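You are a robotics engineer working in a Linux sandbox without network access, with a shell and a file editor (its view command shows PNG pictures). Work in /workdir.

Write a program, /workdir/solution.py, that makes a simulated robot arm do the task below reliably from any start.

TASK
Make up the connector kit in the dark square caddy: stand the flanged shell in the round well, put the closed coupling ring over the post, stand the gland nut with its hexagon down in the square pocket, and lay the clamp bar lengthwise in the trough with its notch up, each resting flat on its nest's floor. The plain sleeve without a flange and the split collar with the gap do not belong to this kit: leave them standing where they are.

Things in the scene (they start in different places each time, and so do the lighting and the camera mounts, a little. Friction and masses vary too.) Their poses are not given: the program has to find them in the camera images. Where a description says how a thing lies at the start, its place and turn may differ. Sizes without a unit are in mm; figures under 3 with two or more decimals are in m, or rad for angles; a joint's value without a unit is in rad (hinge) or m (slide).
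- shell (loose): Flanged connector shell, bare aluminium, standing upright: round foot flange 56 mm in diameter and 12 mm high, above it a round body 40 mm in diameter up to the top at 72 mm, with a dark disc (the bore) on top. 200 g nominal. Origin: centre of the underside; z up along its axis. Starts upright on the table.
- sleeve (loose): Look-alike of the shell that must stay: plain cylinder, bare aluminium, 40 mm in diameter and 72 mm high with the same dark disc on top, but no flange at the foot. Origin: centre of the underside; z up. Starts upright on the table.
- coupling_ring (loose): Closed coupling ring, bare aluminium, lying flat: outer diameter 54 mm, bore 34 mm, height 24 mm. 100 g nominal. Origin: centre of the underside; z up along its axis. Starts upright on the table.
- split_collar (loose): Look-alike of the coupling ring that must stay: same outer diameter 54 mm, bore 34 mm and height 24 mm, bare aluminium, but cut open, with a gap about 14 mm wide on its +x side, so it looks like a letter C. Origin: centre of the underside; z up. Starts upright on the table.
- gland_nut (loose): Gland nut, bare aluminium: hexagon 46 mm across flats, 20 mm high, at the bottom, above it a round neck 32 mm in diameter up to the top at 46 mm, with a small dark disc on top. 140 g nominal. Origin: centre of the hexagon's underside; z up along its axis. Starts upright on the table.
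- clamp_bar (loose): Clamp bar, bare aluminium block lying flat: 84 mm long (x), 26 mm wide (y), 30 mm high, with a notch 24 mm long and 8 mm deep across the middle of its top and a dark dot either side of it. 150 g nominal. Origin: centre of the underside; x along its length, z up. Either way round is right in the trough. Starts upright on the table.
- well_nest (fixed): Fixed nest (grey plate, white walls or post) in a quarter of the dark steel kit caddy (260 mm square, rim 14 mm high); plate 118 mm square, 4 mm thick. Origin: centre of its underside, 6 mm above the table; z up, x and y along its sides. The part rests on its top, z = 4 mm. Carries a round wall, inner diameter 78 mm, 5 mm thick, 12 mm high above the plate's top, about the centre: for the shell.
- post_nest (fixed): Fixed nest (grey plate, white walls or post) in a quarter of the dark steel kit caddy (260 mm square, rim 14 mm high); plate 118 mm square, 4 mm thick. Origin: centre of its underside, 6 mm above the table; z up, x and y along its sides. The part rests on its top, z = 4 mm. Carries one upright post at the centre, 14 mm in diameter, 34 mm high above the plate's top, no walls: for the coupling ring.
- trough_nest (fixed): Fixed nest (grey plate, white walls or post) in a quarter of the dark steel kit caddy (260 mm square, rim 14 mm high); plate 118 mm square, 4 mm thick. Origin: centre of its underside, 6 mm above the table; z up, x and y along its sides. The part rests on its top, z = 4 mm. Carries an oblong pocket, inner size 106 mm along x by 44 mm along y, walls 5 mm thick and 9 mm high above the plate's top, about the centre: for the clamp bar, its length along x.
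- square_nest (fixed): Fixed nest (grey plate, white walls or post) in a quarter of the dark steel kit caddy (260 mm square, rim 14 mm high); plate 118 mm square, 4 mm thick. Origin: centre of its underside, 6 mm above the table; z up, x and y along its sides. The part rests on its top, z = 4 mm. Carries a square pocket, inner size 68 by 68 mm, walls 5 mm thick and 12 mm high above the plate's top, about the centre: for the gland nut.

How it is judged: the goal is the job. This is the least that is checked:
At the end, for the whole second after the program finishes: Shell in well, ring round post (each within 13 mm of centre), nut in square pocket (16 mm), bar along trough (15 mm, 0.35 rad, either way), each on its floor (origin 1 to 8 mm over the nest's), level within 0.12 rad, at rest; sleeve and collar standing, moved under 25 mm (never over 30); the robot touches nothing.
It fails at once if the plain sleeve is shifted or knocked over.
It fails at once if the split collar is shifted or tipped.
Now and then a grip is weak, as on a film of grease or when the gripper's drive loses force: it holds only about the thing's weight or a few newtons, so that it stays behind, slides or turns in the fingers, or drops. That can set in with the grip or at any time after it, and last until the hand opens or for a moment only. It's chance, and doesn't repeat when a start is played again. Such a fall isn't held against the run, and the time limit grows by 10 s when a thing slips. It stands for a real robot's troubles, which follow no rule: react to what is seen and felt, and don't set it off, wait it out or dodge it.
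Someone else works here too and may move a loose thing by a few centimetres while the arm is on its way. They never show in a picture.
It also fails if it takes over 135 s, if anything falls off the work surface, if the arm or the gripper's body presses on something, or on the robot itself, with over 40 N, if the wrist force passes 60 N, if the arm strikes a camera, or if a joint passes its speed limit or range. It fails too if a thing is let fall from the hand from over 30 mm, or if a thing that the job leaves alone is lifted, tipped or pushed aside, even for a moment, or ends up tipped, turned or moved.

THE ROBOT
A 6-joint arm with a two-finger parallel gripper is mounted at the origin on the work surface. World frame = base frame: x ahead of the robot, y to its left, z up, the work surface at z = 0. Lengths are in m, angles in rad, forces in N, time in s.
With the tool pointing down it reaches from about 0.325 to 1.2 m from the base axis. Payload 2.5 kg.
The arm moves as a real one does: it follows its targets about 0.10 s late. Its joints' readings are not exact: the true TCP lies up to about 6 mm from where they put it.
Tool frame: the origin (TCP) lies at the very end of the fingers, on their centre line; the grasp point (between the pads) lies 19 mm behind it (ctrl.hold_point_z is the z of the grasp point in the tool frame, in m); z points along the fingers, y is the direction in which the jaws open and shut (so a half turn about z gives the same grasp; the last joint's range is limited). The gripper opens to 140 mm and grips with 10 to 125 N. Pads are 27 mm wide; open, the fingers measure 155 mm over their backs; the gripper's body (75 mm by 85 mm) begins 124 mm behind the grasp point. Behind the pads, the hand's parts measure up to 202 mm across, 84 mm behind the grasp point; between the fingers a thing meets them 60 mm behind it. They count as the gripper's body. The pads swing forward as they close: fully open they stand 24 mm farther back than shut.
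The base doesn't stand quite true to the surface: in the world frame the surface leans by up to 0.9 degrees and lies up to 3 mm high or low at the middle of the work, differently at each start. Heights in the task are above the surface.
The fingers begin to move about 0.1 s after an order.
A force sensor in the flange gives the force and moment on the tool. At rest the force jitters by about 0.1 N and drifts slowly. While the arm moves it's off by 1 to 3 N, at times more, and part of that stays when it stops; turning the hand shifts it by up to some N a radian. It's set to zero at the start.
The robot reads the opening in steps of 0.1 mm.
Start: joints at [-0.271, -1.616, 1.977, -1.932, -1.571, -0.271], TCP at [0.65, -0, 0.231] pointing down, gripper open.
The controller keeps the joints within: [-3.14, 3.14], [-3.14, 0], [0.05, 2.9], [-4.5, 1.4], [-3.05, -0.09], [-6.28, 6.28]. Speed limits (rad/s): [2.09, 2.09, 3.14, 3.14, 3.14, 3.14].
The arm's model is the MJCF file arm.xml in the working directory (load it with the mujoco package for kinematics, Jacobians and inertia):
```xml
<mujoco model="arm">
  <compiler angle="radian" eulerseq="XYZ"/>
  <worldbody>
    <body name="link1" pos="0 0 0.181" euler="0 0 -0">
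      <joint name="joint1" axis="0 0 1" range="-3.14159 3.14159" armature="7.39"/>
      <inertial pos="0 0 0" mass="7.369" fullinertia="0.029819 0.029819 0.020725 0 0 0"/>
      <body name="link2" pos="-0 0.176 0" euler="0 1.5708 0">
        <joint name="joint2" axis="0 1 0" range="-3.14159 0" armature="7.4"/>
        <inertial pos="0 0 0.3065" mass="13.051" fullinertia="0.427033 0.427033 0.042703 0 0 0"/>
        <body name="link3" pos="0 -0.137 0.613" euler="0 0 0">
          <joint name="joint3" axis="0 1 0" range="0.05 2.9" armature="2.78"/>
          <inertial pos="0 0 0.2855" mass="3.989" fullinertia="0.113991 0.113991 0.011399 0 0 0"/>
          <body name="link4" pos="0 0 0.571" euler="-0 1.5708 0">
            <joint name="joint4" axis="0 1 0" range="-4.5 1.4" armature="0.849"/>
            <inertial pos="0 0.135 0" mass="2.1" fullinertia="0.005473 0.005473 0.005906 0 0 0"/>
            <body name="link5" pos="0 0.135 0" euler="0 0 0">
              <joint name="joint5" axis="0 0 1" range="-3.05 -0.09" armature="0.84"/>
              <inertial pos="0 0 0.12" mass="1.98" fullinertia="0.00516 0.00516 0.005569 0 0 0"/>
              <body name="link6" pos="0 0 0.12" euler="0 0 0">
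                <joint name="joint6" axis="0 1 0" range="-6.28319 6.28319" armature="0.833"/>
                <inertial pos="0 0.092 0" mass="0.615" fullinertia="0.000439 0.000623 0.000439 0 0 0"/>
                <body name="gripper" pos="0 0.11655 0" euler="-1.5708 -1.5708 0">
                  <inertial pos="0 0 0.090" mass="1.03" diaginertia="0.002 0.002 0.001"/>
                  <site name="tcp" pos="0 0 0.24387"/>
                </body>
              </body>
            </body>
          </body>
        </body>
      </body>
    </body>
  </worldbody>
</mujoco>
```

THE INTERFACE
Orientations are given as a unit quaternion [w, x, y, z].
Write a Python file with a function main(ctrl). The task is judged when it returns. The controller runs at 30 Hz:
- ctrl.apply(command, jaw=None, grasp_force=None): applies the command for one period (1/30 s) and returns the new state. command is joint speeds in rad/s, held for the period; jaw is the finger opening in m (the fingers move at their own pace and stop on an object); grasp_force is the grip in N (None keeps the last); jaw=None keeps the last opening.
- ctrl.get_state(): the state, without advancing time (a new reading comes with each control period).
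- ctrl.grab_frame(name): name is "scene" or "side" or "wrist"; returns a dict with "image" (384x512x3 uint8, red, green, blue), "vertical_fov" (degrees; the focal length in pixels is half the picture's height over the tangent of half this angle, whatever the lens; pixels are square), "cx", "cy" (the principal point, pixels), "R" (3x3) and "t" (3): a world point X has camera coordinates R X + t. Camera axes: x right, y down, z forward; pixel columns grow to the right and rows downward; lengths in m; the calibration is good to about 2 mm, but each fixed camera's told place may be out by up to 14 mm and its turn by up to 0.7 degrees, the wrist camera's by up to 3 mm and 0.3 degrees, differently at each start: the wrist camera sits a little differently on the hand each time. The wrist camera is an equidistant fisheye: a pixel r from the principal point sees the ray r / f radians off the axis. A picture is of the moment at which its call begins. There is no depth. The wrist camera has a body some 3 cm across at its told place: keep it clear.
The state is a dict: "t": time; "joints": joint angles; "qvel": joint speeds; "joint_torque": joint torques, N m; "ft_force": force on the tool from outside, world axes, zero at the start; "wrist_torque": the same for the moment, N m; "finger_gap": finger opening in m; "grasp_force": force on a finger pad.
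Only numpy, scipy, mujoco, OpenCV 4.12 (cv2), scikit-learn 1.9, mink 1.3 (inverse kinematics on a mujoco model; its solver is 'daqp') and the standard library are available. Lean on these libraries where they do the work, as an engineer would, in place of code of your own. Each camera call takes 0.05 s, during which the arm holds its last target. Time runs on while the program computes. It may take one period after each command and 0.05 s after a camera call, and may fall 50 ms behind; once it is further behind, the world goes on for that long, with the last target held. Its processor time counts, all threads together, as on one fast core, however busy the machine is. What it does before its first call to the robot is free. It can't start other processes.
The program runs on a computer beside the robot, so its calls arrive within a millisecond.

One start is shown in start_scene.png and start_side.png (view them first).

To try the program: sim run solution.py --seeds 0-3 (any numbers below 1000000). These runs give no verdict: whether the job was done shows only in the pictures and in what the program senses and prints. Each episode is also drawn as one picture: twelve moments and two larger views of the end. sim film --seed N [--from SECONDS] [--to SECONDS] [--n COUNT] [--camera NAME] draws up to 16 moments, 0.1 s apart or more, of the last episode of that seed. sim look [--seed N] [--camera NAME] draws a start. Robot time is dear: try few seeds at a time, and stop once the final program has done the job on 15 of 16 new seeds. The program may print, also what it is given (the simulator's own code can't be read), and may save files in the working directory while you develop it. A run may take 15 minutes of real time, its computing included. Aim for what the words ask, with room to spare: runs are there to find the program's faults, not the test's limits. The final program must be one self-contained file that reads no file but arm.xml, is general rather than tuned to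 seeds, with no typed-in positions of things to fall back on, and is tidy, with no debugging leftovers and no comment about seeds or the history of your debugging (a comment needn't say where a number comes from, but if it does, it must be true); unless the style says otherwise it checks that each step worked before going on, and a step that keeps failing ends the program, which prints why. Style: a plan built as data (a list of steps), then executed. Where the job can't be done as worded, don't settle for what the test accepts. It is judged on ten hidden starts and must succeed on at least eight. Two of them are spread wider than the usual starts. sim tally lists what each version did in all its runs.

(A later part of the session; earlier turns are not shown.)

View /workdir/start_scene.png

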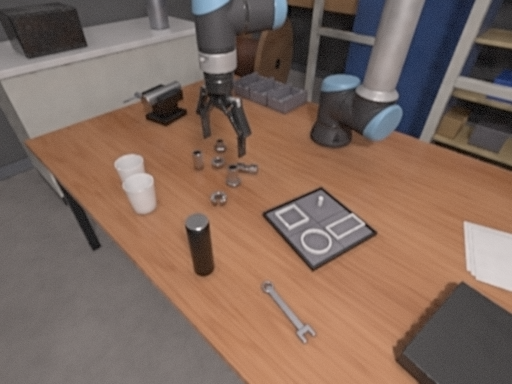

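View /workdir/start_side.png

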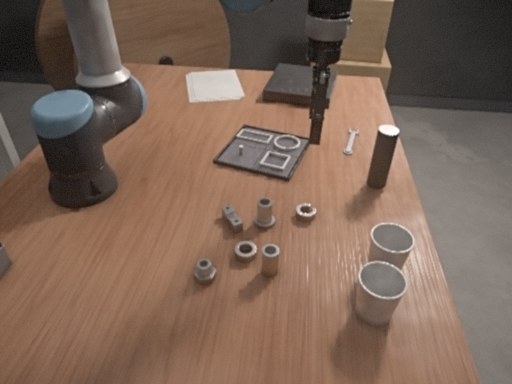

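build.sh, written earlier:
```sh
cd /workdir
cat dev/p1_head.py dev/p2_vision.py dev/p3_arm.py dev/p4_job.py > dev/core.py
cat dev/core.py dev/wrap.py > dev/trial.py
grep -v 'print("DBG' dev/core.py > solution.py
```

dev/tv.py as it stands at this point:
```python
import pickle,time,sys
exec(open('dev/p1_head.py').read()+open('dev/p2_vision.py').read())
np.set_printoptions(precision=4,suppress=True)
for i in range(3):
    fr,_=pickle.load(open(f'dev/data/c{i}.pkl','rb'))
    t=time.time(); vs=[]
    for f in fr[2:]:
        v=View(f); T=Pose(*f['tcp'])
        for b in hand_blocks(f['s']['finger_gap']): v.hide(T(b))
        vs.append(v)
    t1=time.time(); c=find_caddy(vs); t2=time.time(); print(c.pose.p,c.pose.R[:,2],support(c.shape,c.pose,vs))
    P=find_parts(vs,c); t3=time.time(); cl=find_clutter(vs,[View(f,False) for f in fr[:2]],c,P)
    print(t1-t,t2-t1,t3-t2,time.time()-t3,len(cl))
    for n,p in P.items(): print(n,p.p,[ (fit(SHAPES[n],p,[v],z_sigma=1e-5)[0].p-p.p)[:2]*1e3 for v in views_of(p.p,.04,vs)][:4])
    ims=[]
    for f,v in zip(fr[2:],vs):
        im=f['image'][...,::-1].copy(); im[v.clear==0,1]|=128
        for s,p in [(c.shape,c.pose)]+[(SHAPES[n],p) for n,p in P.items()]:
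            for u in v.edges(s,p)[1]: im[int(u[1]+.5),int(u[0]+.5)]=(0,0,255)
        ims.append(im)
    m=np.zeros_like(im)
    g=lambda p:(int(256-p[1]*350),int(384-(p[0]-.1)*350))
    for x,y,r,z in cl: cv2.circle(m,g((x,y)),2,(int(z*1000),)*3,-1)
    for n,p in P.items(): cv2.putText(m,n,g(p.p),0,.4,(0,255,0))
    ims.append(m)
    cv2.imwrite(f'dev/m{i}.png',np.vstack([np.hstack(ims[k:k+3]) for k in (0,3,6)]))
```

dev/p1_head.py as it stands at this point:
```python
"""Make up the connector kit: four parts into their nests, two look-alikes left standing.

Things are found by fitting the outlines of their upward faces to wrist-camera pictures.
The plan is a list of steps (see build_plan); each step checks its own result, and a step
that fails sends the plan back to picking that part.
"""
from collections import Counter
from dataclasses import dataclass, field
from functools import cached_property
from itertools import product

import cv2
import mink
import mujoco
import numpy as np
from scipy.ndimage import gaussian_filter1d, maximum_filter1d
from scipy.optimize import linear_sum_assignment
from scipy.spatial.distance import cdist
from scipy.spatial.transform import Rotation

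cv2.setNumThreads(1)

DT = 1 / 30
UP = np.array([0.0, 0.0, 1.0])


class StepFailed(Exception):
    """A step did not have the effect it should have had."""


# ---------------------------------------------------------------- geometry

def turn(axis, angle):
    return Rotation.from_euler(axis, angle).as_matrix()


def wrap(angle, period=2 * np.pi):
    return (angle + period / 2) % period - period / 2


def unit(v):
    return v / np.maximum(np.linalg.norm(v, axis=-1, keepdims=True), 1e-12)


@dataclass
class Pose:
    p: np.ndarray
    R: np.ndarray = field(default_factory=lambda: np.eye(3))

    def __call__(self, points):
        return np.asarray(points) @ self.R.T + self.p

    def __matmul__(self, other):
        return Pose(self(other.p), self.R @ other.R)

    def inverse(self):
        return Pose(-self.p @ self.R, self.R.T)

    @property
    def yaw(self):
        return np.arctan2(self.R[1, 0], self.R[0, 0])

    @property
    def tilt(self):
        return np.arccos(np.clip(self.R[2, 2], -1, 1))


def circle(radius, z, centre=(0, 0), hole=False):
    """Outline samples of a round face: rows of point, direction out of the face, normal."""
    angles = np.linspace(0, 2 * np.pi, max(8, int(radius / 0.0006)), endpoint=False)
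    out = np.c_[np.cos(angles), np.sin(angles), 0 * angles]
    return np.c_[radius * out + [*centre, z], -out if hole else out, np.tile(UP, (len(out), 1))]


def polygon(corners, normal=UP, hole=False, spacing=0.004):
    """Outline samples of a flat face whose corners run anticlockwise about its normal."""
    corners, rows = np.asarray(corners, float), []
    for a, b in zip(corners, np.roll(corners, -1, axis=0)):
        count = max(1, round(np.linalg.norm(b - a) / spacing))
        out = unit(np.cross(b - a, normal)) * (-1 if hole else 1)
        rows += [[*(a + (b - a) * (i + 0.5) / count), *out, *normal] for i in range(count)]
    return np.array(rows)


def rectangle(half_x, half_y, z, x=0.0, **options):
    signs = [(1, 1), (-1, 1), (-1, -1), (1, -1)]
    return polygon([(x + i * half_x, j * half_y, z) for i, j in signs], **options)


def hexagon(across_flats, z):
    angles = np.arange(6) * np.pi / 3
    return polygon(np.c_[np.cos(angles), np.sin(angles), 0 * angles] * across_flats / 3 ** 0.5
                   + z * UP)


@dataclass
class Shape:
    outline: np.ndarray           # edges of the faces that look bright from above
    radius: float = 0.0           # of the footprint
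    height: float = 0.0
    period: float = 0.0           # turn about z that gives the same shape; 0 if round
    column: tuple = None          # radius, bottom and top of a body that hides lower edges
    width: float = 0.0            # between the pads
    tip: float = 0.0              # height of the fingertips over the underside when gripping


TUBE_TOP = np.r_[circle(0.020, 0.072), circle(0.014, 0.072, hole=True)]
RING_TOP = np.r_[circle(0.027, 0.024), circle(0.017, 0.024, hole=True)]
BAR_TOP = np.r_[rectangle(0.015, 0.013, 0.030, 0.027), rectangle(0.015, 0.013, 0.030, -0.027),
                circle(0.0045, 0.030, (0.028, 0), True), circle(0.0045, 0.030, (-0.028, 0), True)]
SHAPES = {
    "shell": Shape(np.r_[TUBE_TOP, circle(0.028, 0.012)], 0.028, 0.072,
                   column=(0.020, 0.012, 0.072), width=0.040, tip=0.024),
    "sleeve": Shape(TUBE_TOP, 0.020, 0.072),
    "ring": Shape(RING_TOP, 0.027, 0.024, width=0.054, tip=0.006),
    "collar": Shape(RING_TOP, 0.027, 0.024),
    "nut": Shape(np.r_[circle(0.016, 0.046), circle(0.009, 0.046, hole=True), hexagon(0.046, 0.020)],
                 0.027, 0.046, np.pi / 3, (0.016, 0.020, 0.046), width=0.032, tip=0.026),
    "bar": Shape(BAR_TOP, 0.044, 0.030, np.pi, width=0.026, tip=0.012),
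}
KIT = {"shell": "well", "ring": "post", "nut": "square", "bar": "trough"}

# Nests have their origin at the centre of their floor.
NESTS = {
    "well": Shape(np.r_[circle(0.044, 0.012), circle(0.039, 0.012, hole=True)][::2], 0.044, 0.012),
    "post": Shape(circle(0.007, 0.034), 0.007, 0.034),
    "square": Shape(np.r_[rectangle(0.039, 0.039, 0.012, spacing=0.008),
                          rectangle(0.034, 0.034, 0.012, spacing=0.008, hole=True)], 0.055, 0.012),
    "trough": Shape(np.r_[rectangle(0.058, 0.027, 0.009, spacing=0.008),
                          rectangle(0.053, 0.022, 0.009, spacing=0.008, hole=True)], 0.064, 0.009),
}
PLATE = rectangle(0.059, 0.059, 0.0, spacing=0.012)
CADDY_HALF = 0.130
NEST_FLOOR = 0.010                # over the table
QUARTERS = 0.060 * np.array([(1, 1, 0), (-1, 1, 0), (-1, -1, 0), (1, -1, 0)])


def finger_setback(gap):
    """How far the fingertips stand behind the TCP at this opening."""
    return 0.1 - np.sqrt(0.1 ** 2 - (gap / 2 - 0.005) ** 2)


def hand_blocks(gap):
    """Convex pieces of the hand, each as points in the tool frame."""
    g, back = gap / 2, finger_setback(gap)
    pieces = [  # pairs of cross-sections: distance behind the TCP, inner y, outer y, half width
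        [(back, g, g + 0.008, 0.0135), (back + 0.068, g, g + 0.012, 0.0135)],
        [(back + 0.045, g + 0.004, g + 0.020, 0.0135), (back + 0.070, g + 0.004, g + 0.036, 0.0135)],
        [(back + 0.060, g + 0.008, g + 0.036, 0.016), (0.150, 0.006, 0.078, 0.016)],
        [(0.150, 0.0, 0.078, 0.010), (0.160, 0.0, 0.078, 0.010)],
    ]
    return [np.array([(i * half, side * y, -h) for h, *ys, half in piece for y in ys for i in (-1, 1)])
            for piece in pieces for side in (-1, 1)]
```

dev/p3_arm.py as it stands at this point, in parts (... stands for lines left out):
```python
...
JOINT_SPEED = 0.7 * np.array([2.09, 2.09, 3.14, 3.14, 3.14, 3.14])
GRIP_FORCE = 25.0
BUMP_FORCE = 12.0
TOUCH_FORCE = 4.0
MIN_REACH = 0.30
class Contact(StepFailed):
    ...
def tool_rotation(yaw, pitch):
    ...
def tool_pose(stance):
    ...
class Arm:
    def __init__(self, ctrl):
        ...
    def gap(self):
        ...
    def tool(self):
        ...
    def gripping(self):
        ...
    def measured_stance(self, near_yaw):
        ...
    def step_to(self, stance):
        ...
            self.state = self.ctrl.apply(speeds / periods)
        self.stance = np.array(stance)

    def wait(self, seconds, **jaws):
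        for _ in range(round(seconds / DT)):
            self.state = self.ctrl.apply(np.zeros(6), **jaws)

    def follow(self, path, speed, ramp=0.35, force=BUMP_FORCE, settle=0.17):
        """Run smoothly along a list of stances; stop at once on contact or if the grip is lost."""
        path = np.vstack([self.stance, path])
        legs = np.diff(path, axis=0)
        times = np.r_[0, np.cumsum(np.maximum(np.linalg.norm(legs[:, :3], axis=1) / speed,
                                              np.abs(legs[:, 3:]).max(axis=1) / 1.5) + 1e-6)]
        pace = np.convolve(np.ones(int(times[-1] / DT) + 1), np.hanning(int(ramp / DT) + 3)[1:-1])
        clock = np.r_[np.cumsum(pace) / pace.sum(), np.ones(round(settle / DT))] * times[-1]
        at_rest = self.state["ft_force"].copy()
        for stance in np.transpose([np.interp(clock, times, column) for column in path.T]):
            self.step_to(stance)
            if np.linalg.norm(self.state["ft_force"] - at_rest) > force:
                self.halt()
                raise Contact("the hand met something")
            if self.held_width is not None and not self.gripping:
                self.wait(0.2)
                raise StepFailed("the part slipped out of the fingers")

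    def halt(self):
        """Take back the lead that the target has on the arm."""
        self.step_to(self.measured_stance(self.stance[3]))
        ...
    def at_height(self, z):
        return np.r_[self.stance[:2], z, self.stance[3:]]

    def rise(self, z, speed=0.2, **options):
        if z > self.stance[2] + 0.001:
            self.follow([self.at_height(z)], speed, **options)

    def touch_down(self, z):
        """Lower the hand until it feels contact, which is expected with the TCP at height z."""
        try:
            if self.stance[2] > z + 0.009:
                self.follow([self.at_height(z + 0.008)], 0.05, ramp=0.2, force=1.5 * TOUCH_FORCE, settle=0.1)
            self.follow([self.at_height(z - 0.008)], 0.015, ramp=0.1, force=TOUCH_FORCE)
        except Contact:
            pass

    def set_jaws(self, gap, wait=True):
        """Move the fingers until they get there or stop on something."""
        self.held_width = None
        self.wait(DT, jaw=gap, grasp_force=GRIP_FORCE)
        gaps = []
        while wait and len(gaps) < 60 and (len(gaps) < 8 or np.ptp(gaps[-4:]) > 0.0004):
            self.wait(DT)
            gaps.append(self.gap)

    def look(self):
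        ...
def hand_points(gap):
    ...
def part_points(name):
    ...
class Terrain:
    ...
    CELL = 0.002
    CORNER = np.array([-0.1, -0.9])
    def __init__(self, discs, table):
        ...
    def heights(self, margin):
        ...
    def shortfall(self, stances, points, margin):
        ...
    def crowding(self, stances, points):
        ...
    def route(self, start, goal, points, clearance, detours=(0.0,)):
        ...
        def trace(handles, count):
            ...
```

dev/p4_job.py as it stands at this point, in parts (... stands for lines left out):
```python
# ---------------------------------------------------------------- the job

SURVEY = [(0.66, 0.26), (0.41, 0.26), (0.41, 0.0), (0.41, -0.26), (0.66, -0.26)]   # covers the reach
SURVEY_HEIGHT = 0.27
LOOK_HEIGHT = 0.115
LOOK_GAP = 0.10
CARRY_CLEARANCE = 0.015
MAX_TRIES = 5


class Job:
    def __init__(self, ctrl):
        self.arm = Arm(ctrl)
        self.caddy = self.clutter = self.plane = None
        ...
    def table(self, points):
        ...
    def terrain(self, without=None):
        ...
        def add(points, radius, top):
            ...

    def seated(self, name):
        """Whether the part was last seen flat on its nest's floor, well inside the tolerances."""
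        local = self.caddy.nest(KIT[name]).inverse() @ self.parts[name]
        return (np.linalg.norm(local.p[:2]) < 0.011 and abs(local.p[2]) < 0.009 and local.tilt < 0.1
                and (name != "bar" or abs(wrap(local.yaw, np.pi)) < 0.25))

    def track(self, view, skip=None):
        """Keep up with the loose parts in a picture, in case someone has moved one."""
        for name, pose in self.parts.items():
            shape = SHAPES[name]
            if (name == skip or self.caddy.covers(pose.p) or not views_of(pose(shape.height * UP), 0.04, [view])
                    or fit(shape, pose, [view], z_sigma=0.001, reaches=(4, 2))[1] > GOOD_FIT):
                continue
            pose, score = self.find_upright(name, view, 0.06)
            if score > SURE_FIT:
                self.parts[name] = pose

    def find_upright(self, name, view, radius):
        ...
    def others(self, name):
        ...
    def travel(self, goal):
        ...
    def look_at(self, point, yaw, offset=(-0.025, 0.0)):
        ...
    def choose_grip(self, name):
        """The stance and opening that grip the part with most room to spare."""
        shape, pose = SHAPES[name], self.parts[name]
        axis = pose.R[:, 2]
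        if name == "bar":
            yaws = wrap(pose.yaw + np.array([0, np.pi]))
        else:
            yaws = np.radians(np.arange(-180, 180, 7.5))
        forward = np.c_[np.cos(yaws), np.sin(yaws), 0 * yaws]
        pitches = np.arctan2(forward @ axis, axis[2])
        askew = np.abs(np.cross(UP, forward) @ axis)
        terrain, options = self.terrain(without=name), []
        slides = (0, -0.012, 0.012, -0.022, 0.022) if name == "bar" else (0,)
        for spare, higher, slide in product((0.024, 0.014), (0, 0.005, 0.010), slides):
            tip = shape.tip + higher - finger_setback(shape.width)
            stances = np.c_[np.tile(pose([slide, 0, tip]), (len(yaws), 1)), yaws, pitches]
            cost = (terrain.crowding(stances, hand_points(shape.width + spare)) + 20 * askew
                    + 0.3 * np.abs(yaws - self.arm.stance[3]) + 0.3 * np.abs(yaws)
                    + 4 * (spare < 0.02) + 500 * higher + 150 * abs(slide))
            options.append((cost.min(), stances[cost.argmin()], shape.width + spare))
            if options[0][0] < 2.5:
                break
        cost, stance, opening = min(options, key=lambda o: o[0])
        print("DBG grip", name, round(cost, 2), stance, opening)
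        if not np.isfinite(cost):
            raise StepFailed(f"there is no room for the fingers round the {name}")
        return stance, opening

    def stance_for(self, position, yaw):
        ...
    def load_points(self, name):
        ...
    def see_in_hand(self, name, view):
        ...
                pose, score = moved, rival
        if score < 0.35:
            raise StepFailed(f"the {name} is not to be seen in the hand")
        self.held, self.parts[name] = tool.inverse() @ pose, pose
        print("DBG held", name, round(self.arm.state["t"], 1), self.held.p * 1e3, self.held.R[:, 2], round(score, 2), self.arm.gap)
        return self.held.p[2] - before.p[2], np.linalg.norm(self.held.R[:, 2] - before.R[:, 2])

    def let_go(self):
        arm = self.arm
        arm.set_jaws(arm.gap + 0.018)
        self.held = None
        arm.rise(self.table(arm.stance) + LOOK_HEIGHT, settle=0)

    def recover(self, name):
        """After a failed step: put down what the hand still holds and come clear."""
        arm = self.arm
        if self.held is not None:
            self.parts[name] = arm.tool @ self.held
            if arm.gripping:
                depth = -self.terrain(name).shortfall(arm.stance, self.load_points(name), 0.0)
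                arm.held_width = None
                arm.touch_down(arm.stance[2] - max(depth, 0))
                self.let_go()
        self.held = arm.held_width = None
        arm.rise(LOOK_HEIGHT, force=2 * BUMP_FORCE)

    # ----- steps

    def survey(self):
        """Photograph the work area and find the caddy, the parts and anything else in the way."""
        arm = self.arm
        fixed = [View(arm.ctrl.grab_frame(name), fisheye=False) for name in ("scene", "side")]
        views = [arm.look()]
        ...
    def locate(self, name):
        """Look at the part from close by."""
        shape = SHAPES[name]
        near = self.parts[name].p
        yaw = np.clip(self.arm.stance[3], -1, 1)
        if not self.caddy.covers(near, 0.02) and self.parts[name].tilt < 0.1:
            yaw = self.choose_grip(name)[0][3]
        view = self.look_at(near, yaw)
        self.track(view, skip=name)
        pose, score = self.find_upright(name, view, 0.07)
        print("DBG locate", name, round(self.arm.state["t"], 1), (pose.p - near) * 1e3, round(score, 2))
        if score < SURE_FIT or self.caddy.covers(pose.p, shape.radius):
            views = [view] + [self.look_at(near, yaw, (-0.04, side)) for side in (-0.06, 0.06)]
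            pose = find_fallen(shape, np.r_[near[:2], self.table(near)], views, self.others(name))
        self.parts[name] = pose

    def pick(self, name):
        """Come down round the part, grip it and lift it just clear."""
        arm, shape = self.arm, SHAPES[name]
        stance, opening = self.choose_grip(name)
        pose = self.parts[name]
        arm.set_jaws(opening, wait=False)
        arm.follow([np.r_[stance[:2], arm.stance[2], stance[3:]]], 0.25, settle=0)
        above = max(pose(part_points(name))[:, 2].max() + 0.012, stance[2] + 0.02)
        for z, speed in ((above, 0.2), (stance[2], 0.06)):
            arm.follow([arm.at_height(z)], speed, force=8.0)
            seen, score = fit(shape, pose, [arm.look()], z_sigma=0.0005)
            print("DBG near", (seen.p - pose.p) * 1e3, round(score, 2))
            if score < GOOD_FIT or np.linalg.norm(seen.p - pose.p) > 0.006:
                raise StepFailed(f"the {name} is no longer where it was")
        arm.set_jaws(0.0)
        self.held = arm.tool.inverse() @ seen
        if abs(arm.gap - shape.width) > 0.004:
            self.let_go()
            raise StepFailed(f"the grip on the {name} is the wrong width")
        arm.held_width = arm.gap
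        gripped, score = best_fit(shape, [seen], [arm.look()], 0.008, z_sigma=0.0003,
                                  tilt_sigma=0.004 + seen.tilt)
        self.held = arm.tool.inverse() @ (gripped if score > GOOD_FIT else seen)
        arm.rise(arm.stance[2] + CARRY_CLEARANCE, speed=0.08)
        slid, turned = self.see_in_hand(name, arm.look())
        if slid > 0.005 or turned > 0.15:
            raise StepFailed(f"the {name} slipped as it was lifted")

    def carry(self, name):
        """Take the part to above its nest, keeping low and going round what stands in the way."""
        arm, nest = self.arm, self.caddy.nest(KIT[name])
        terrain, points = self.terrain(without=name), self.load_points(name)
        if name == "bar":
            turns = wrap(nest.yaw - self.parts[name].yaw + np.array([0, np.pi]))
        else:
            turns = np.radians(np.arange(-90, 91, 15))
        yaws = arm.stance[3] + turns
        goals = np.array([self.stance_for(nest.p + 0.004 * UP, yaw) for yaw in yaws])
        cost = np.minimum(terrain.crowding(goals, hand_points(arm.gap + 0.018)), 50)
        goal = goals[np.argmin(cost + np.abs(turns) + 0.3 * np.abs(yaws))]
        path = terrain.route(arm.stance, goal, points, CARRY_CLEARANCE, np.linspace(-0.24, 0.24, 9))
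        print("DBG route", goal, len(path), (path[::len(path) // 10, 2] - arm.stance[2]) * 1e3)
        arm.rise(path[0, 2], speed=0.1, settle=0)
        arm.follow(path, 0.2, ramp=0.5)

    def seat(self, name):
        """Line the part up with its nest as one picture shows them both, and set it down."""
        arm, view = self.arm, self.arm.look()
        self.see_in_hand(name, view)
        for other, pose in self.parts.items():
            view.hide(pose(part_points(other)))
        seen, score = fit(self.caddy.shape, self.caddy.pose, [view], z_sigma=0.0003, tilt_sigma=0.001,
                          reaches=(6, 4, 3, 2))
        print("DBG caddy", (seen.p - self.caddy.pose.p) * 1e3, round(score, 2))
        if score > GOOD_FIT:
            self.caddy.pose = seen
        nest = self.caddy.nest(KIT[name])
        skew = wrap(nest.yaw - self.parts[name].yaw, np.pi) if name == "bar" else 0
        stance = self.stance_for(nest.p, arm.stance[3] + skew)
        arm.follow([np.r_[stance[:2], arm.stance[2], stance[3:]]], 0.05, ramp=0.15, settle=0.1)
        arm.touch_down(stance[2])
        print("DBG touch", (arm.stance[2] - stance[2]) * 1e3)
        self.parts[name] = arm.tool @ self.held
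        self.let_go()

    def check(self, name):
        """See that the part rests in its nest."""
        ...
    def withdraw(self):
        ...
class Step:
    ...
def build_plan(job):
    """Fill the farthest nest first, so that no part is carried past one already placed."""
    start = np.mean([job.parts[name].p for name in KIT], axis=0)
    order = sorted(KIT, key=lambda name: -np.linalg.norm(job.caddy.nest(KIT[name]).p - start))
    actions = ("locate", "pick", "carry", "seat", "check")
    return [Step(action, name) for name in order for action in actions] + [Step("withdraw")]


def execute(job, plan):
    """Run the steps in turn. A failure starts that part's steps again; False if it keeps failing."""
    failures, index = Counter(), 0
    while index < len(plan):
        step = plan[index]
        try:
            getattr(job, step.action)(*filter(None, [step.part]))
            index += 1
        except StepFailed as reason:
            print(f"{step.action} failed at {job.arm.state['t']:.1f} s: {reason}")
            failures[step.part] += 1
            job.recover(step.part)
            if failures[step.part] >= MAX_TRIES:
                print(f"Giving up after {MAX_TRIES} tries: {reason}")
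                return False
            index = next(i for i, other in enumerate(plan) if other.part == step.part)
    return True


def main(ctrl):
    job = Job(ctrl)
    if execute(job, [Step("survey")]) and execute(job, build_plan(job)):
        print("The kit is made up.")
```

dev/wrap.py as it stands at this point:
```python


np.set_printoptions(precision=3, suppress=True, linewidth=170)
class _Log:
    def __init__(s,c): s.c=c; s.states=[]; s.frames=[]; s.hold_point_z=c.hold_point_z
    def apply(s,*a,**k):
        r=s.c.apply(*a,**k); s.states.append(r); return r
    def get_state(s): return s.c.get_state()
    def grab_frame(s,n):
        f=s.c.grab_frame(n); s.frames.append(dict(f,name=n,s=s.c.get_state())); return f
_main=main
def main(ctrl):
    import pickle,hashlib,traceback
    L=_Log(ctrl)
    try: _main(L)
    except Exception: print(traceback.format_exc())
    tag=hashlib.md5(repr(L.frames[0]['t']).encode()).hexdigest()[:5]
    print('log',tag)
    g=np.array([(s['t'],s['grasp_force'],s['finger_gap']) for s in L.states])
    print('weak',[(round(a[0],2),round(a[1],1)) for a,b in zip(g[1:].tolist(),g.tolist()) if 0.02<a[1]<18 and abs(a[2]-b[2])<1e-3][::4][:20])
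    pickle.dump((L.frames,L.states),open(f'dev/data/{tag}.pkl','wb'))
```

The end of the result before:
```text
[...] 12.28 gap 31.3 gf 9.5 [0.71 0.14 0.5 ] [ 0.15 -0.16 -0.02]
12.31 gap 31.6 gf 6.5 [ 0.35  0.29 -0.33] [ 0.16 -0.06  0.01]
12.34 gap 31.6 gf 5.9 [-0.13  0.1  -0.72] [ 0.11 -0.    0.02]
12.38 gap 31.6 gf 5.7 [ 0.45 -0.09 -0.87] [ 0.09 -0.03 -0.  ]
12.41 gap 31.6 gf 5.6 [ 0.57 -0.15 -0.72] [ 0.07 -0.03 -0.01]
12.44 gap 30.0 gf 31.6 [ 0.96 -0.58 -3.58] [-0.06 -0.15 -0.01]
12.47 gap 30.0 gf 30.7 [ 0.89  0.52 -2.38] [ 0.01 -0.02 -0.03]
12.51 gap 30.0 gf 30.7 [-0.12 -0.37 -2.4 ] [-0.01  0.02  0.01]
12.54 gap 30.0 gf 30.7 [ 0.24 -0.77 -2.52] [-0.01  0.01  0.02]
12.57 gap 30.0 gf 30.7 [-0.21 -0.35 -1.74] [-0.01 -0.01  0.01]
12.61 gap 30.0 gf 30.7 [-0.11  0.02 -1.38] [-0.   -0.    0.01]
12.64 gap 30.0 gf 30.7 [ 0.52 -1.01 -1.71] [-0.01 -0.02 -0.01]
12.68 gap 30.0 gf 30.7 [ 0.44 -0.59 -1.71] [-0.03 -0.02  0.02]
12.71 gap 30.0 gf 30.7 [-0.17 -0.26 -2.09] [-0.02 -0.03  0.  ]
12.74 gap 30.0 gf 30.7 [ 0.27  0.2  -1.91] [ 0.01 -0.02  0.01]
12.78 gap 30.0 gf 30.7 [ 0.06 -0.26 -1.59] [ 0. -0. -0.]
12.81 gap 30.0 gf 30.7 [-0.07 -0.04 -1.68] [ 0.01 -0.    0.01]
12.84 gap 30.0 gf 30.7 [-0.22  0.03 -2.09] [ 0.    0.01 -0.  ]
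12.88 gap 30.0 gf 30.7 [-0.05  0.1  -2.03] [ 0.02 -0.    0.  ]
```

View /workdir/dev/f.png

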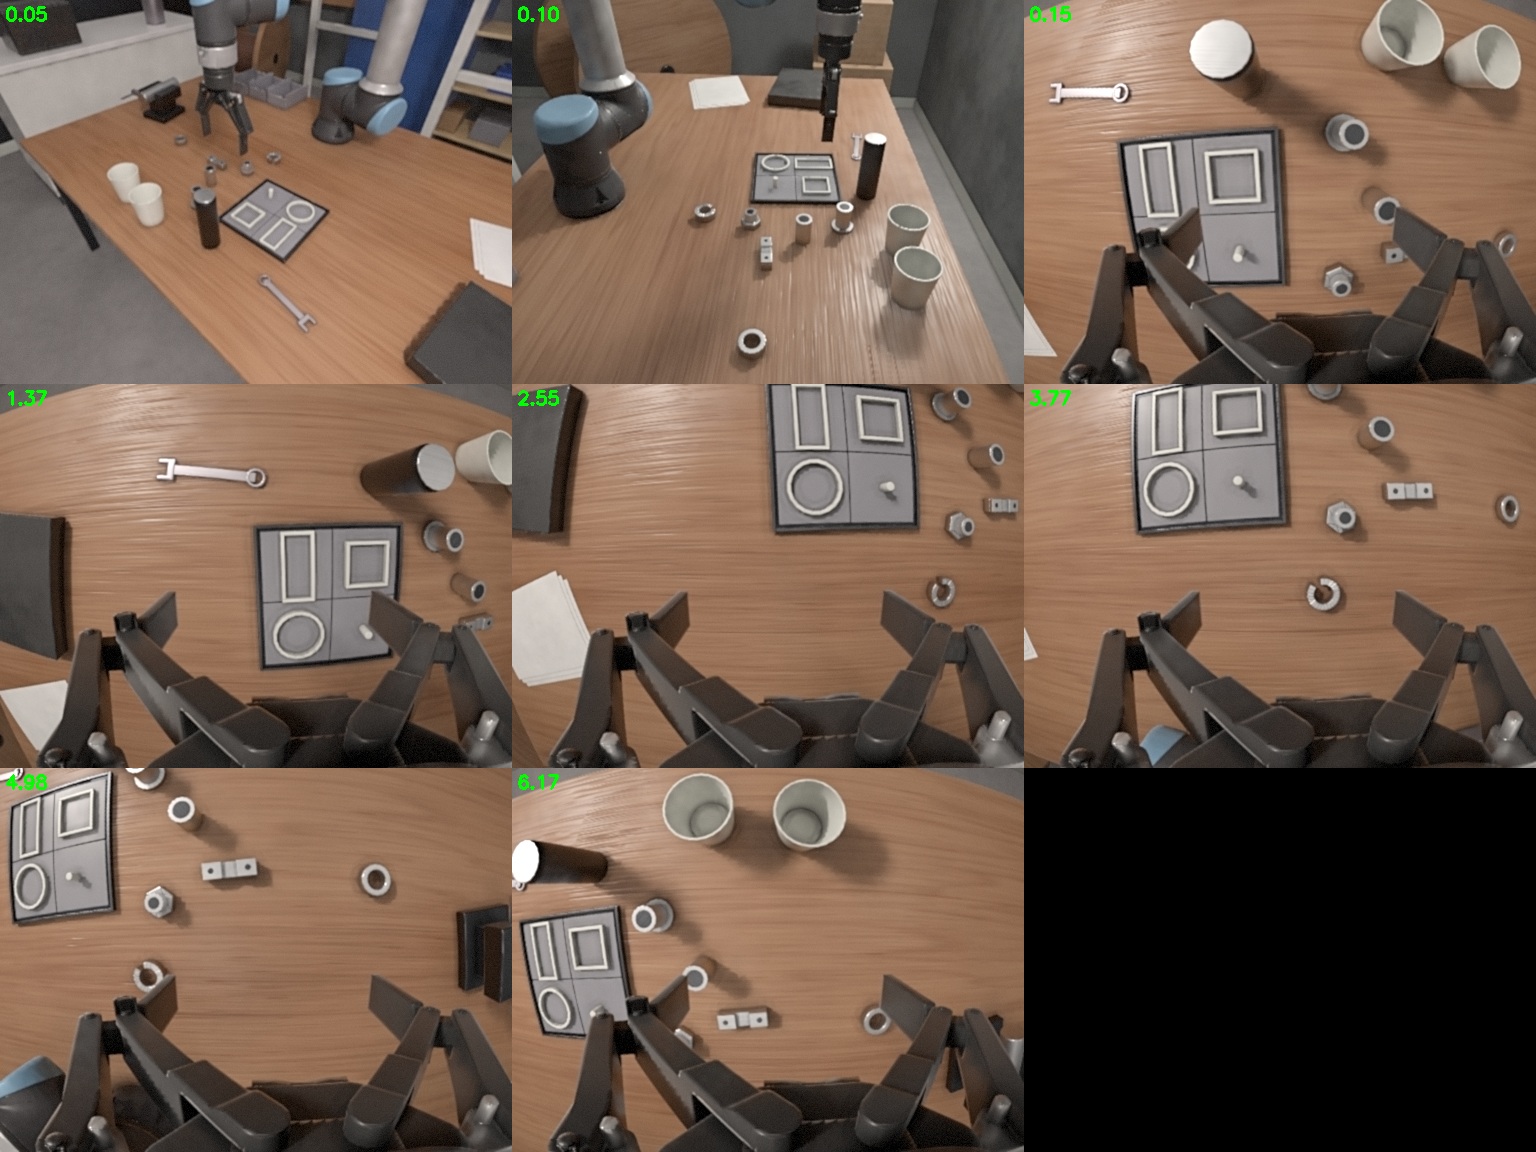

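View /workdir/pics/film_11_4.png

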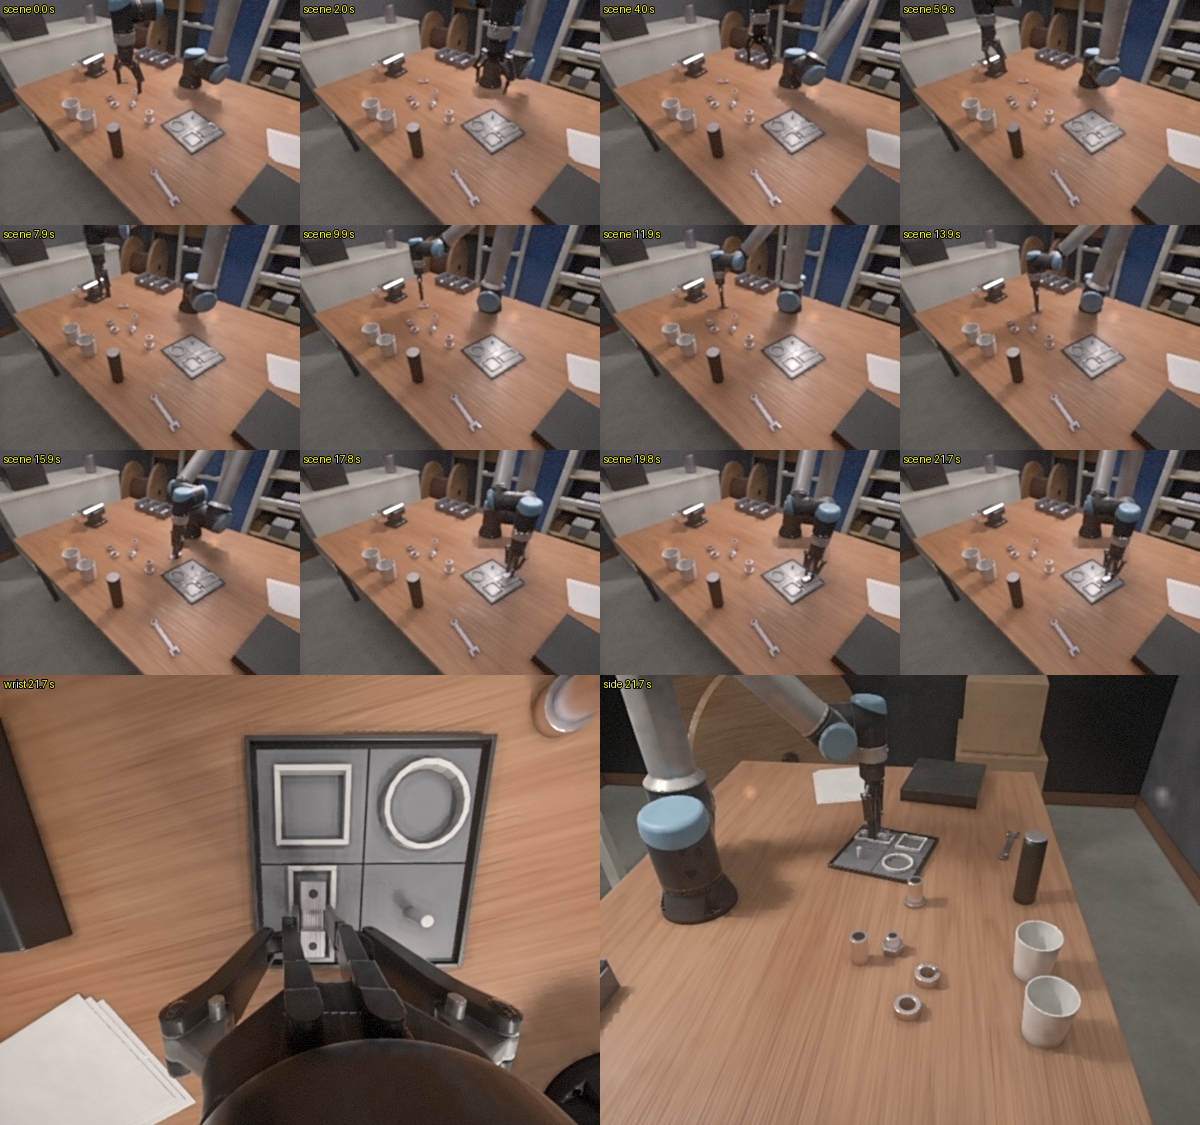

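```bash
cd /workdir; python - <<'EOF'
def sub(s,a,b):
    assert s.count(a)==1,(s.count(a),a); return s.replace(a,b)
s=open('dev/p1_head.py').read()
s=sub(s,"width=0.026, tip=0.012","width=0.026, tip=0.0135")
s=sub(s,"width=0.032, tip=0.026","width=0.032, tip=0.027")
s=sub(s,"width=0.054, tip=0.006","width=0.054, tip=0.005")
open('dev/p1_head.py','w').write(s)

s=open('dev/p3_arm.py').read()
s=sub(s,"force=BUMP_FORCE, settle=0.17):","force=BUMP_FORCE, settle=0.17, min_grip=0.0):")
s=sub(s,'''                raise StepFailed("the part slipped out of the fingers")
''','''                raise StepFailed("the part slipped out of the fingers")
            if self.state["grasp_force"] < min_grip:
                self.wait(0.2)
                raise StepFailed("the grip went weak")
''')
a=s.index("    def touch_down"); b=s.index("    def set_jaws")
s=s[:a]+'''    def touch_down(self, z):
        """Lower the hand until it feels contact, expected with the TCP at z; False if there is none."""
        try:
            if self.stance[2] > z + 0.009:
                self.follow([self.at_height(z + 0.008)], 0.04, ramp=0.2, force=1.5 * TOUCH_FORCE, settle=0.1)
            self.follow([self.at_height(z - 0.012)], 0.015, ramp=0.1, force=TOUCH_FORCE)
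        except Contact:
            return True
        return False

'''+s[b:]
open('dev/p3_arm.py','w').write(s)

s=open('dev/p4_job.py').read()
s=sub(s,'''in the tool frame

''','''in the tool frame
        self.tip_error = 0.0      # how much lower the fingertips are than the pictures suggest

''')
s=sub(s,'''    def track(self''','''    def on_table(self, name):
        """Whether the part was last seen standing upright on the bare table."""
        pose = self.parts[name]
        return pose.tilt < 0.1 and not self.caddy.covers(pose(part_points(name))).any()

    def feels_table(self, name):
        """A grip this low needs the fingertips' height taken by touch."""
        return SHAPES[name].tip < 0.02 and self.on_table(name)

    def track(self''')
s=sub(s,'''            cost = (terrain.crowding(stances, hand_points(shape.width + spare)) + 20 * askew
''','''            lowest = stances - [0, 0, self.feels_table(name) * (shape.tip - 0.005), 0, 0]
            cost = (terrain.crowding(lowest, hand_points(shape.width + spare)) + 20 * askew
''')
s=sub(s,"        return stance, opening\n","        return stance + [0, 0, self.tip_error, 0, 0], opening\n")
a=s.index("    def let_go"); b=s.index("    # ----- steps")
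s=s[:a]+'''    def let_go(self, name):
        """Open as far as there is room, and rise clear."""
        arm, terrain = self.arm, self.terrain(without=name)
        stance = arm.stance - [0, 0, self.tip_error, 0, 0]
        spare = next((spare for spare in (0.018, 0.010)
                      if terrain.shortfall(stance, hand_points(arm.gap + spare), 0.002) < 0), 0.005)
        arm.set_jaws(arm.gap + spare)
        self.held = None
        arm.rise(arm.stance[2] + 0.008, speed=0.03, ramp=0.1, settle=0)
        arm.rise(self.table(arm.stance) + LOOK_HEIGHT, settle=0)

    def recover(self, name, may_keep):
        """Come clear after a failed step; returns the action to go on with.

        A part still in the hand is put down to be gripped afresh. Over the caddy there is
        nowhere flat for that, so there it is kept if it may be.
        """
        arm = self.arm
        if self.held is not None:
            self.parts[name] = arm.tool @ self.held
            if may_keep and arm.gripping and self.caddy.covers(self.parts[name].p, 0.02):
                arm.rise(arm.stance[2] + 0.02, speed=0.08)
                self.see_in_hand(name, arm.look())
                return "carry"
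            arm.held_width = None
            if arm.gap > 0.01:
                depth = -self.terrain(without=name).shortfall(arm.stance, self.load_points(name), 0.0)
                arm.touch_down(arm.stance[2] - max(depth, 0))
                self.parts[name] = arm.tool @ self.held
                self.let_go(name)
        self.held = None
        arm.rise(LOOK_HEIGHT, speed=0.1)
        return "locate"

'''+s[b:]
s=sub(s,"        if not self.caddy.covers(near, 0.02) and self.parts[name].tilt < 0.1:","        if self.on_table(name):")
s=sub(s,'''        arm.set_jaws(0.0)
''','''        if self.feels_table(name):
            stance[2] += self.feel_table(pose.p[2])
            arm.follow([stance], 0.06, ramp=0.15, settle=0.05)
        arm.set_jaws(0.0)
''')
s=sub(s,'''    def let_go(self''','''    def feel_table(self, z):
        """Touch the table with the open fingers; returns the change this makes to tip_error."""
        arm = self.arm
        expected = z - finger_setback(arm.gap) + self.tip_error
        if not arm.touch_down(expected) or abs(arm.stance[2] - expected) > 0.009:
            raise StepFailed("the table was not felt where it should be")
        change = arm.stance[2] - expected
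        self.tip_error += change
        print("DBG tip", self.tip_error * 1e3)
        return change

    def check_grip(self, name):
        slid, turned = self.see_in_hand(name, self.arm.look())
        if slid > 0.005 or turned > 0.15:
            raise StepFailed(f"the {name} slipped in the fingers")

    def let_go(self''')
s=sub(s,'''            self.let_go()
            raise StepFailed(f"the grip''','''            self.let_go(name)
            raise StepFailed(f"the grip''')
s=sub(s,'''        slid, turned = self.see_in_hand(name, arm.look())
        if slid > 0.005 or turned > 0.15:
            raise StepFailed(f"the {name} slipped as it was lifted")
''','''        self.check_grip(name)
''')
s=sub(s,'''        arm.follow(path, 0.2, ramp=0.5)
''','''        edge = np.argmax(self.caddy.covers(path, SHAPES[name].radius + 0.025))
        if edge > 5:
            arm.follow(path[:edge], 0.22, ramp=0.4, min_grip=GRIP_FORCE / 2)
            self.check_grip(name)
            path = path[edge:]
        arm.follow(path, 0.2, ramp=0.4)
''')
s=sub(s,'''        arm.touch_down(stance[2])
        print("DBG touch", (arm.stance[2] - stance[2]) * 1e3)
        self.parts[name] = arm.tool @ self.held
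        self.let_go()
''','''        arm.touch_down(stance[2])
        print("DBG touch", (arm.stance[2] - stance[2]) * 1e3)
        if arm.stance[2] > stance[2] + 0.007:
            raise StepFailed(f"the {name} stopped short of the nest's floor")
        self.parts[name] = arm.tool @ self.held
        self.let_go(name)
''')
s=sub(s,"        if score < SURE_FIT or self.caddy.covers(pose.p, shape.radius):","        if score < SURE_FIT - 0.05 or self.caddy.covers(pose.p, shape.radius):")
a=s.index("def execute"); b=s.index("def main")
s=s[:a]+'''def execute(job, plan):
    """Run the steps in turn, going back after a failure; False if a step keeps failing."""
    failures, index, failed = Counter(), 0, False
    while index < len(plan):
        step = plan[index]
        try:
            if failed:
                resume = Step(job.recover(step.part, may_keep=failures[step] == 1), step.part)
                index, failed = plan.index(resume if step.part else step), False
            else:
                getattr(job, step.action)(*filter(None, [step.part]))
                index += 1
        except StepFailed as reason:
            print(f"At {job.arm.state['t']:.1f} s, {step.action} failed: {reason}.")
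            failures[step] += 1
            failed = True
            if failures[step] == MAX_TRIES:
                print(f"Giving up: {step.action} failed {MAX_TRIES} times.")
                return False
    return True


'''+s[b:]
s=sub(s,"MAX_TRIES = 5","MAX_TRIES = 4")
open('dev/p4_job.py','w').write(s)
EOF
cat > dev/inject.py <<'EOF'

# forced drops, for testing recovery only
_carry=Job.carry; _done=set()
def carry(self,name):
    arm=self.arm; L=arm.ctrl
    if name in _done or len(_done)>=3: return _carry(self,name)
    _done.add(name); rng=np.random.default_rng(int(abs(self.plane[0])*1e9)+len(_done)); dist=rng.uniform(*DIST)
    nest=self.caddy.nest(KIT[name]).p; raw=L.apply; k=[0]
    def apply(c,**kw):
        if k[0]==0 and np.linalg.norm(arm.stance[:2]-nest[:2])<dist:
            k[0]=1; print('INJECT',name,round(arm.state['t'],2),round(dist,3)); return raw(c,jaw=arm.gap+0.0045)
        if k[0]: k[0]+=1
        if k[0]==8: L.apply=raw; return raw(c,jaw=0.0)
        return raw(c,**kw)
    L.apply=apply
    try: _carry(self,name)
    finally:
        if 0<k[0]<8: arm.wait(8*DT)
        L.apply=raw
Job.carry=carry
EOF
cat >> dev/build.sh <<'EOF'
(cat dev/trial.py dev/inject.py; echo "DIST=(0.02,0.22)") > dev/drop.py
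EOF
sed -i "s/if 0.02<a\[1\]<18/if 0.02<a[1]<15/" dev/wrap.py
sh dev/build.sh; sim run dev/drop.py --seeds 2-5 > dev/out.txt; grep -v -E "DBG (near|route|marks|rival|held|caddy)" dev/out.txt | cut -c1-170
```

```text
seed 2: ran (116.8 s, 4.58 s of it while the program computed)
  peaks (forces smoothed over 0.04 s; joint_speed as a share of its limit): {'wrist_N': 59.48, 'joint_speed': 0.63}; upsets: ['shell was moved 19 mm at 33.7 s']
  printed:
    DBG 7.3083 [ 0.02   0.011 -0.011] [-0.285  0.04  -0.418 -0.292  1.235 -1.214  0.933] [0.51  0.336 0.014] {'nut': array([ 0.621, -0.297]), 'bar': array([ 0.453, -0.135
    DBG grip ring 0.16 [ 0.457 -0.037 -0.001  0.262 -0.   ] 0.078
    DBG locate ring 8.9 [ 0.331 -1.234  1.161] 0.92
    DBG grip ring 0.16 [ 0.457 -0.038  0.001  0.393 -0.   ] 0.078
    DBG tip 4.090495329621809
    INJECT ring 16.82 0.079
    At 17.4 s, carry failed: the part slipped out of the fingers.
    DBG locate ring 19.2 [-14.173 -49.738 -61.24 ] 0.89
    DBG fallen [0.452 0.357 0.012] [-0.027 -0.043  0.999] 0.8781486411689431
    DBG grip ring 4.26 [ 0.452  0.356  0.015  1.309 -0.049] 0.078
    DBG touch -1.20902701780478
    DBG check ring 32.2 [-0.251 -0.135 -4.354] 0.022 0.92
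    DBG grip bar 0.62 [ 0.453 -0.135  0.01  -0.377 -0.   ] 0.05
    DBG locate bar 34.1 [-0.22   1.347  0.009] 0.84
    DBG grip bar 0.11 [ 0.453 -0.133  0.01  -0.375  0.   ] 0.05
    DBG tip 3.9871086198150567
    At 38.2 s, pick failed: the hand met something.
    DBG grip bar 0.11 [ 0.453 -0.133  0.01  -0.375  0.   ] 0.05
    DBG locate bar 40.7 [ 0.173 -0.207  0.016] 0.84
    DBG grip bar 0.12 [ 0.453 -0.133  0.01  -0.381  0.   ] 0.05
    DBG tip 3.9276054058619785
    At 44.9 s, pick failed: the hand met something.
    DBG grip bar 0.12 [ 0.453 -0.133  0.01  -0.381  0.   ] 0.05
    DBG locate bar 47.3 [-0.153  0.28   0.014] 0.81
    DBG grip bar 0.11 [ 0.453 -0.133  0.01  -0.373  0.   ] 0.05
    DBG tip 3.896987753850516
    At 51.4 s, pick failed: the hand met something.
    DBG grip bar 0.11 [ 0.453 -0.133  0.01  -0.373  0.   ] 0.05
    DBG locate bar 53.9 [ 0.203 -0.228 -0.019] 0.81
    DBG grip bar 0.11 [ 0.453 -0.133  0.01  -0.373  0.   ] 0.05
    DBG tip 4.183868887538226
    INJECT bar 62.67 0.045
    At 63.3 s, carry failed: the part slipped out of the fingers.
    DBG locate bar 65.2 [-14.888 -44.517 -35.937] 0.57
    DBG fallen [0.574 0.344 0.018] [-0.085 -0.319  0.944] 0.7790932589512483
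    DBG grip bar 6.68 [ 0.573  0.339  0.03  -0.232 -0.01 ] 0.05
    DBG touch 2.160132144981064
    DBG check bar 78.1 [-0.607 -3.481  2.135] 0.026 0.83
    DBG grip nut 0.07 [ 0.621 -0.297  0.025 -0.131 -0.002] 0.056
    DBG locate nut 80.5 [0.338 0.597 0.288] 0.85
    DBG grip nut 0.07 [ 0.621 -0.296  0.025  0.    -0.001] 0.056
    INJECT nut 87.08 0.126
    At 87.4 s, carry failed: the grip went weak.
    DBG grip nut 0.12 [ 0.416  0.171  0.045  0.    -0.004] 0.056
    DBG locate nut 90.2 [-13.399  13.552 -19.504] 0.77
    DBG grip nut 0.02 [ 0.403  0.184  0.026  0.    -0.001] 0.056
    DBG touch -2.757017476315668
    DBG check nut 100.0 [ 1.008 -2.109  1.221] 0.016 0.79
    DBG grip shell 0.0 [ 0.353 -0.239  0.016  0.    -0.   ] 0.064
    DBG locate shell 102.1 [ 17.546 -10.027   0.324] 0.87
    DBG grip shell 0.06 [ 0.37  -0.249  0.017  0.    -0.005] 0.064
    DBG touch -3.712561719882157
    DBG check shell 114.5 [ 0.609 -0.455 -3.294] 0.007 0.84
    The kit is made up.
    log 6c22a
    weak [(11.93, 3.6), (12.13, 1.7), (37.95, 6.6), (38.28, 0.0), (44.59, 8.0), (44.92, 0.1), (51.17, 8.3), (57.55, 3.2), (57.75, 1.3), (88.02, 2.8), (88.15, 2.8), (88.38
seed 3: ran (42.03 s, 2.66 s of it while the program computed)
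  peaks (forces smoothed over 0.04 s; joint_speed as a share of its limit): {'wrist_N': 35.88, 'joint_speed': 0.62}; upsets: ['shell was moved 25 mm at 0.5 s']
  printed:
    At 6.2 s, survey failed: found 1 of 2 parts shaped like the sleeve.
    DBG 14.8667 [ 0.02   0.012 -0.011] [-1.281 -0.736  3.968 -0.101  1.152 -1.407 -1.594] [0.585 0.14  0.011] {'nut': array([ 0.471, -0.087]), 'bar': array([ 0.521, -0.20
    DBG grip bar 0.89 [ 0.521 -0.206  0.01  -1.48  -0.001] 0.05
    DBG locate bar 16.7 [1.017 1.954 0.809] 0.89
    DBG grip bar 0.75 [ 0.522 -0.204  0.01  -1.483  0.001] 0.05
    DBG tip 2.9321393467427885
    At 20.7 s, pick failed: the hand met something.
    DBG grip bar 0.75 [ 0.522 -0.204  0.01  -1.483  0.001] 0.05
    DBG locate bar 23.2 [-0.088  0.045  0.049] 0.88
    DBG grip bar 0.75 [ 0.522 -0.204  0.01  -1.48   0.001] 0.05
    DBG tip 2.8959827529560247
    At 27.4 s, pick failed: the hand met something.
    DBG grip bar 0.75 [ 0.522 -0.204  0.01  -1.48   0.001] 0.05
    DBG locate bar 29.9 [-0.    -0.025 -0.001] 0.88
    DBG grip bar 0.75 [ 0.522 -0.204  0.01  -1.48   0.001] 0.05
    DBG tip 2.879136307007382
    At 34.1 s, pick failed: the hand met something.
    DBG grip bar 0.75 [ 0.522 -0.204  0.01  -1.48   0.001] 0.05
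    DBG locate bar 36.6 [-0.005 -0.016 -0.001] 0.88
    DBG grip bar 0.75 [ 0.522 -0.204  0.01  -1.48   0.001] 0.05
    DBG tip 2.882936291331222
    At 40.7 s, pick failed: the hand met something.
    Giving up: pick failed 4 times.
    log 64ad7
    weak [(20.18, 1.4), (20.38, 5.6), (26.88, 0.1), (27.07, 5.2), (33.6, 0.8), (33.8, 5.5), (40.23, 1.4), (40.42, 5.6)]
seed 4: ran (36.12 s, 1.55 s of it while the program computed)
  peaks (forces smoothed over 0.04 s; joint_speed as a share of its limit): {'wrist_N': 42.15, 'joint_speed': 0.62}
  printed:
    DBG 7.25 [-0.003 -0.002  0.004] [-2.04   0.264 -0.026 -0.629  0.988  0.579  0.864] [0.455 0.292 0.013] {'nut': array([ 0.524, -0.133]), 'bar': array([ 0.356, -0.416])
    DBG grip bar 0.75 [ 0.356 -0.416  0.017 -0.742 -0.   ] 0.05
    DBG locate bar 8.9 [-0.554 -0.422 -0.195] 0.89
    DBG grip bar 0.53 [ 0.356 -0.416  0.017 -0.75   0.001] 0.05
    DBG tip 5.7345498540283275
    At 14.1 s, pick failed: the bar slipped in the fingers.
    DBG locate bar 17.7 [ 4.04  -3.541 -1.698] 0.91
    DBG grip bar 0.53 [ 0.356 -0.416  0.017 -0.746  0.001] 0.05
    DBG tip 5.680633398293043
    At 21.8 s, pick failed: the hand met something.
    DBG grip bar 0.52 [ 0.356 -0.416  0.017 -0.746  0.001] 0.05
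    DBG locate bar 24.2 [-0.023 -0.03  -0.01 ] 0.89
    DBG grip bar 0.53 [ 0.356 -0.416  0.017 -0.746  0.001] 0.05
    DBG tip 5.674001231210618
    At 28.3 s, pick failed: the hand met something.
    DBG grip bar 0.53 [ 0.356 -0.416  0.017 -0.746  0.001] 0.05
    DBG locate bar 30.8 [-0.016  0.014 -0.002] 0.89
    DBG grip bar 0.53 [ 0.355 -0.416  0.017 -0.746  0.001] 0.05
    DBG tip 5.668845049882142
    At 34.8 s, pick failed: the hand met something.
    Giving up: pick failed 4 times.
    log 1ccf2
    weak [(12.29, 9.4), (12.49, 3.7), (21.48, 6.0), (21.62, 0.2), (28.03, 6.5), (28.17, 0.4), (34.55, 5.6)]
seed 5: ran (89.68 s, 5.69 s of it while the program computed)
  peaks (forces smoothed over 0.04 s; joint_speed as a share of its limit): {'wrist_N': 51.56, 'joint_speed': 0.62}
  printed:
    DBG 7.3917 [ 0.006  0.013 -0.004] [-1.67   0.391 -0.311  0.839  0.003 -0.664  1.413] [0.51  0.375 0.016] {'nut': array([0.544, 0.098]), 'bar': array([ 0.517, -0.217])
    DBG grip nut 0.01 [0.544 0.098 0.026 0.    0.001] 0.056
    DBG locate nut 9.2 [-1.078  0.099  1.669] 0.78
    DBG grip nut 0.02 [ 0.543  0.098  0.027  0.    -0.001] 0.056
    INJECT nut 14.92 0.149
    At 15.4 s, carry failed: the hand met something.
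    At 15.8 s, carry failed: the hand met something.
    At 16.1 s, carry failed: the hand met something.
    DBG locate nut 17.9 [ -2.373 -27.304 -40.619] 0.48
    DBG fallen [0.45  0.311 0.021] [0.015 0.232 0.973] 0.7509075281364606
    DBG grip nut 1.17 [0.451 0.317 0.046 1.44  0.234] 0.056
    At 24.5 s, pick failed: the nut slipped in the fingers.
    DBG touch -2.687812546237574
    DBG check nut 31.1 [ 2.735 -0.186 -2.509] 0.035 0.79
    DBG grip shell 0.43 [ 0.624 -0.343  0.019  0.654 -0.001] 0.064
    DBG locate shell 33.7 [ 0.628  0.702 -0.874] 0.9
    DBG grip shell 0.24 [ 0.624 -0.342  0.019  0.654 -0.005] 0.064
    INJECT shell 41.48 0.204
    At 42.0 s, carry failed: the hand met something.
    DBG touch 2.5163823583304183
    DBG check shell 48.8 [-0.354 -1.316 -4.472] 0.01 0.93
    DBG grip bar 4.19 [ 0.517 -0.217  0.01   1.806  0.   ] 0.05
    DBG locate bar 51.0 [ 0.235  1.638 -0.333] 0.92
    DBG grip bar 3.84 [ 0.517 -0.215  0.01   1.8    0.001] 0.05
    DBG tip 2.925782874487551
    At 55.1 s, pick failed: the hand met something.
    DBG grip bar 3.84 [ 0.517 -0.215  0.01   1.8    0.001] 0.05
    DBG locate bar 57.5 [-0.046  0.332  0.01 ] 0.89
    DBG grip bar 3.84 [ 0.517 -0.215  0.01   1.801  0.001] 0.05
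    DBG tip 3.203038619353881
    INJECT bar 66.24 0.075
    At 66.8 s, carry failed: the part slipped out of the fingers.
    DBG locate bar 68.8 [  6.702 -28.255 -36.045] 0.58
    DBG fallen [0.451 0.308 0.025] [ 0.008 -0.275  0.961] 0.5882198923562942
    DBG grip bar 5.48 [ 0.451  0.305  0.038 -0.14   0.048] 0.05
    At 72.9 s, pick failed: the bar is no longer where it was.
    DBG locate bar 74.7 [ -2.03  -15.556 -22.068] 0.64
    DBG fallen [0.447 0.285 0.014] [0.098 0.291 0.952] 0.5795134513791463
    DBG grip bar 6.07 [ 0.448  0.289  0.026 -0.138  0.06 ] 0.05
    At 78.8 s, pick failed: the bar is no longer where it was.
    DBG locate bar 80.7 [  1.291  -8.025 -10.967] 0.57
    DBG fallen [0.45  0.292 0.018] [-0.068 -0.428  0.901] 0.5415415609290575
    At 82.8 s, locate failed: the part was not found.
    DBG locate bar 84.2 [  1.213  -8.099 -10.964] 0.57
    DBG fallen [0.45  0.294 0.018] [0.021 0.03  0.999] 0.5527145896739984
    DBG grip bar 0.69 [ 0.45   0.294  0.031 -0.132  0.017] 0.05
    At 88.3 s, pick failed: the bar is no longer where it was.
    Giving up: pick failed 4 times.
    log db5f6
    weak [(15.15, 1.5), (41.72, 0.8), (54.57, 2.2), (54.77, 5.7), (61.22, 2.1), (61.35, 1.8)]
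seed 2 drawn, picture: /workdir/pics/film_15_2.png
seed 3 drawn, picture: /workdir/pics/film_15_3.png
seed 4 drawn, picture: /workdir/pics/film_15_4.png
seed 5 drawn, picture: /workdir/pics/film_15_5.png
4 run
```

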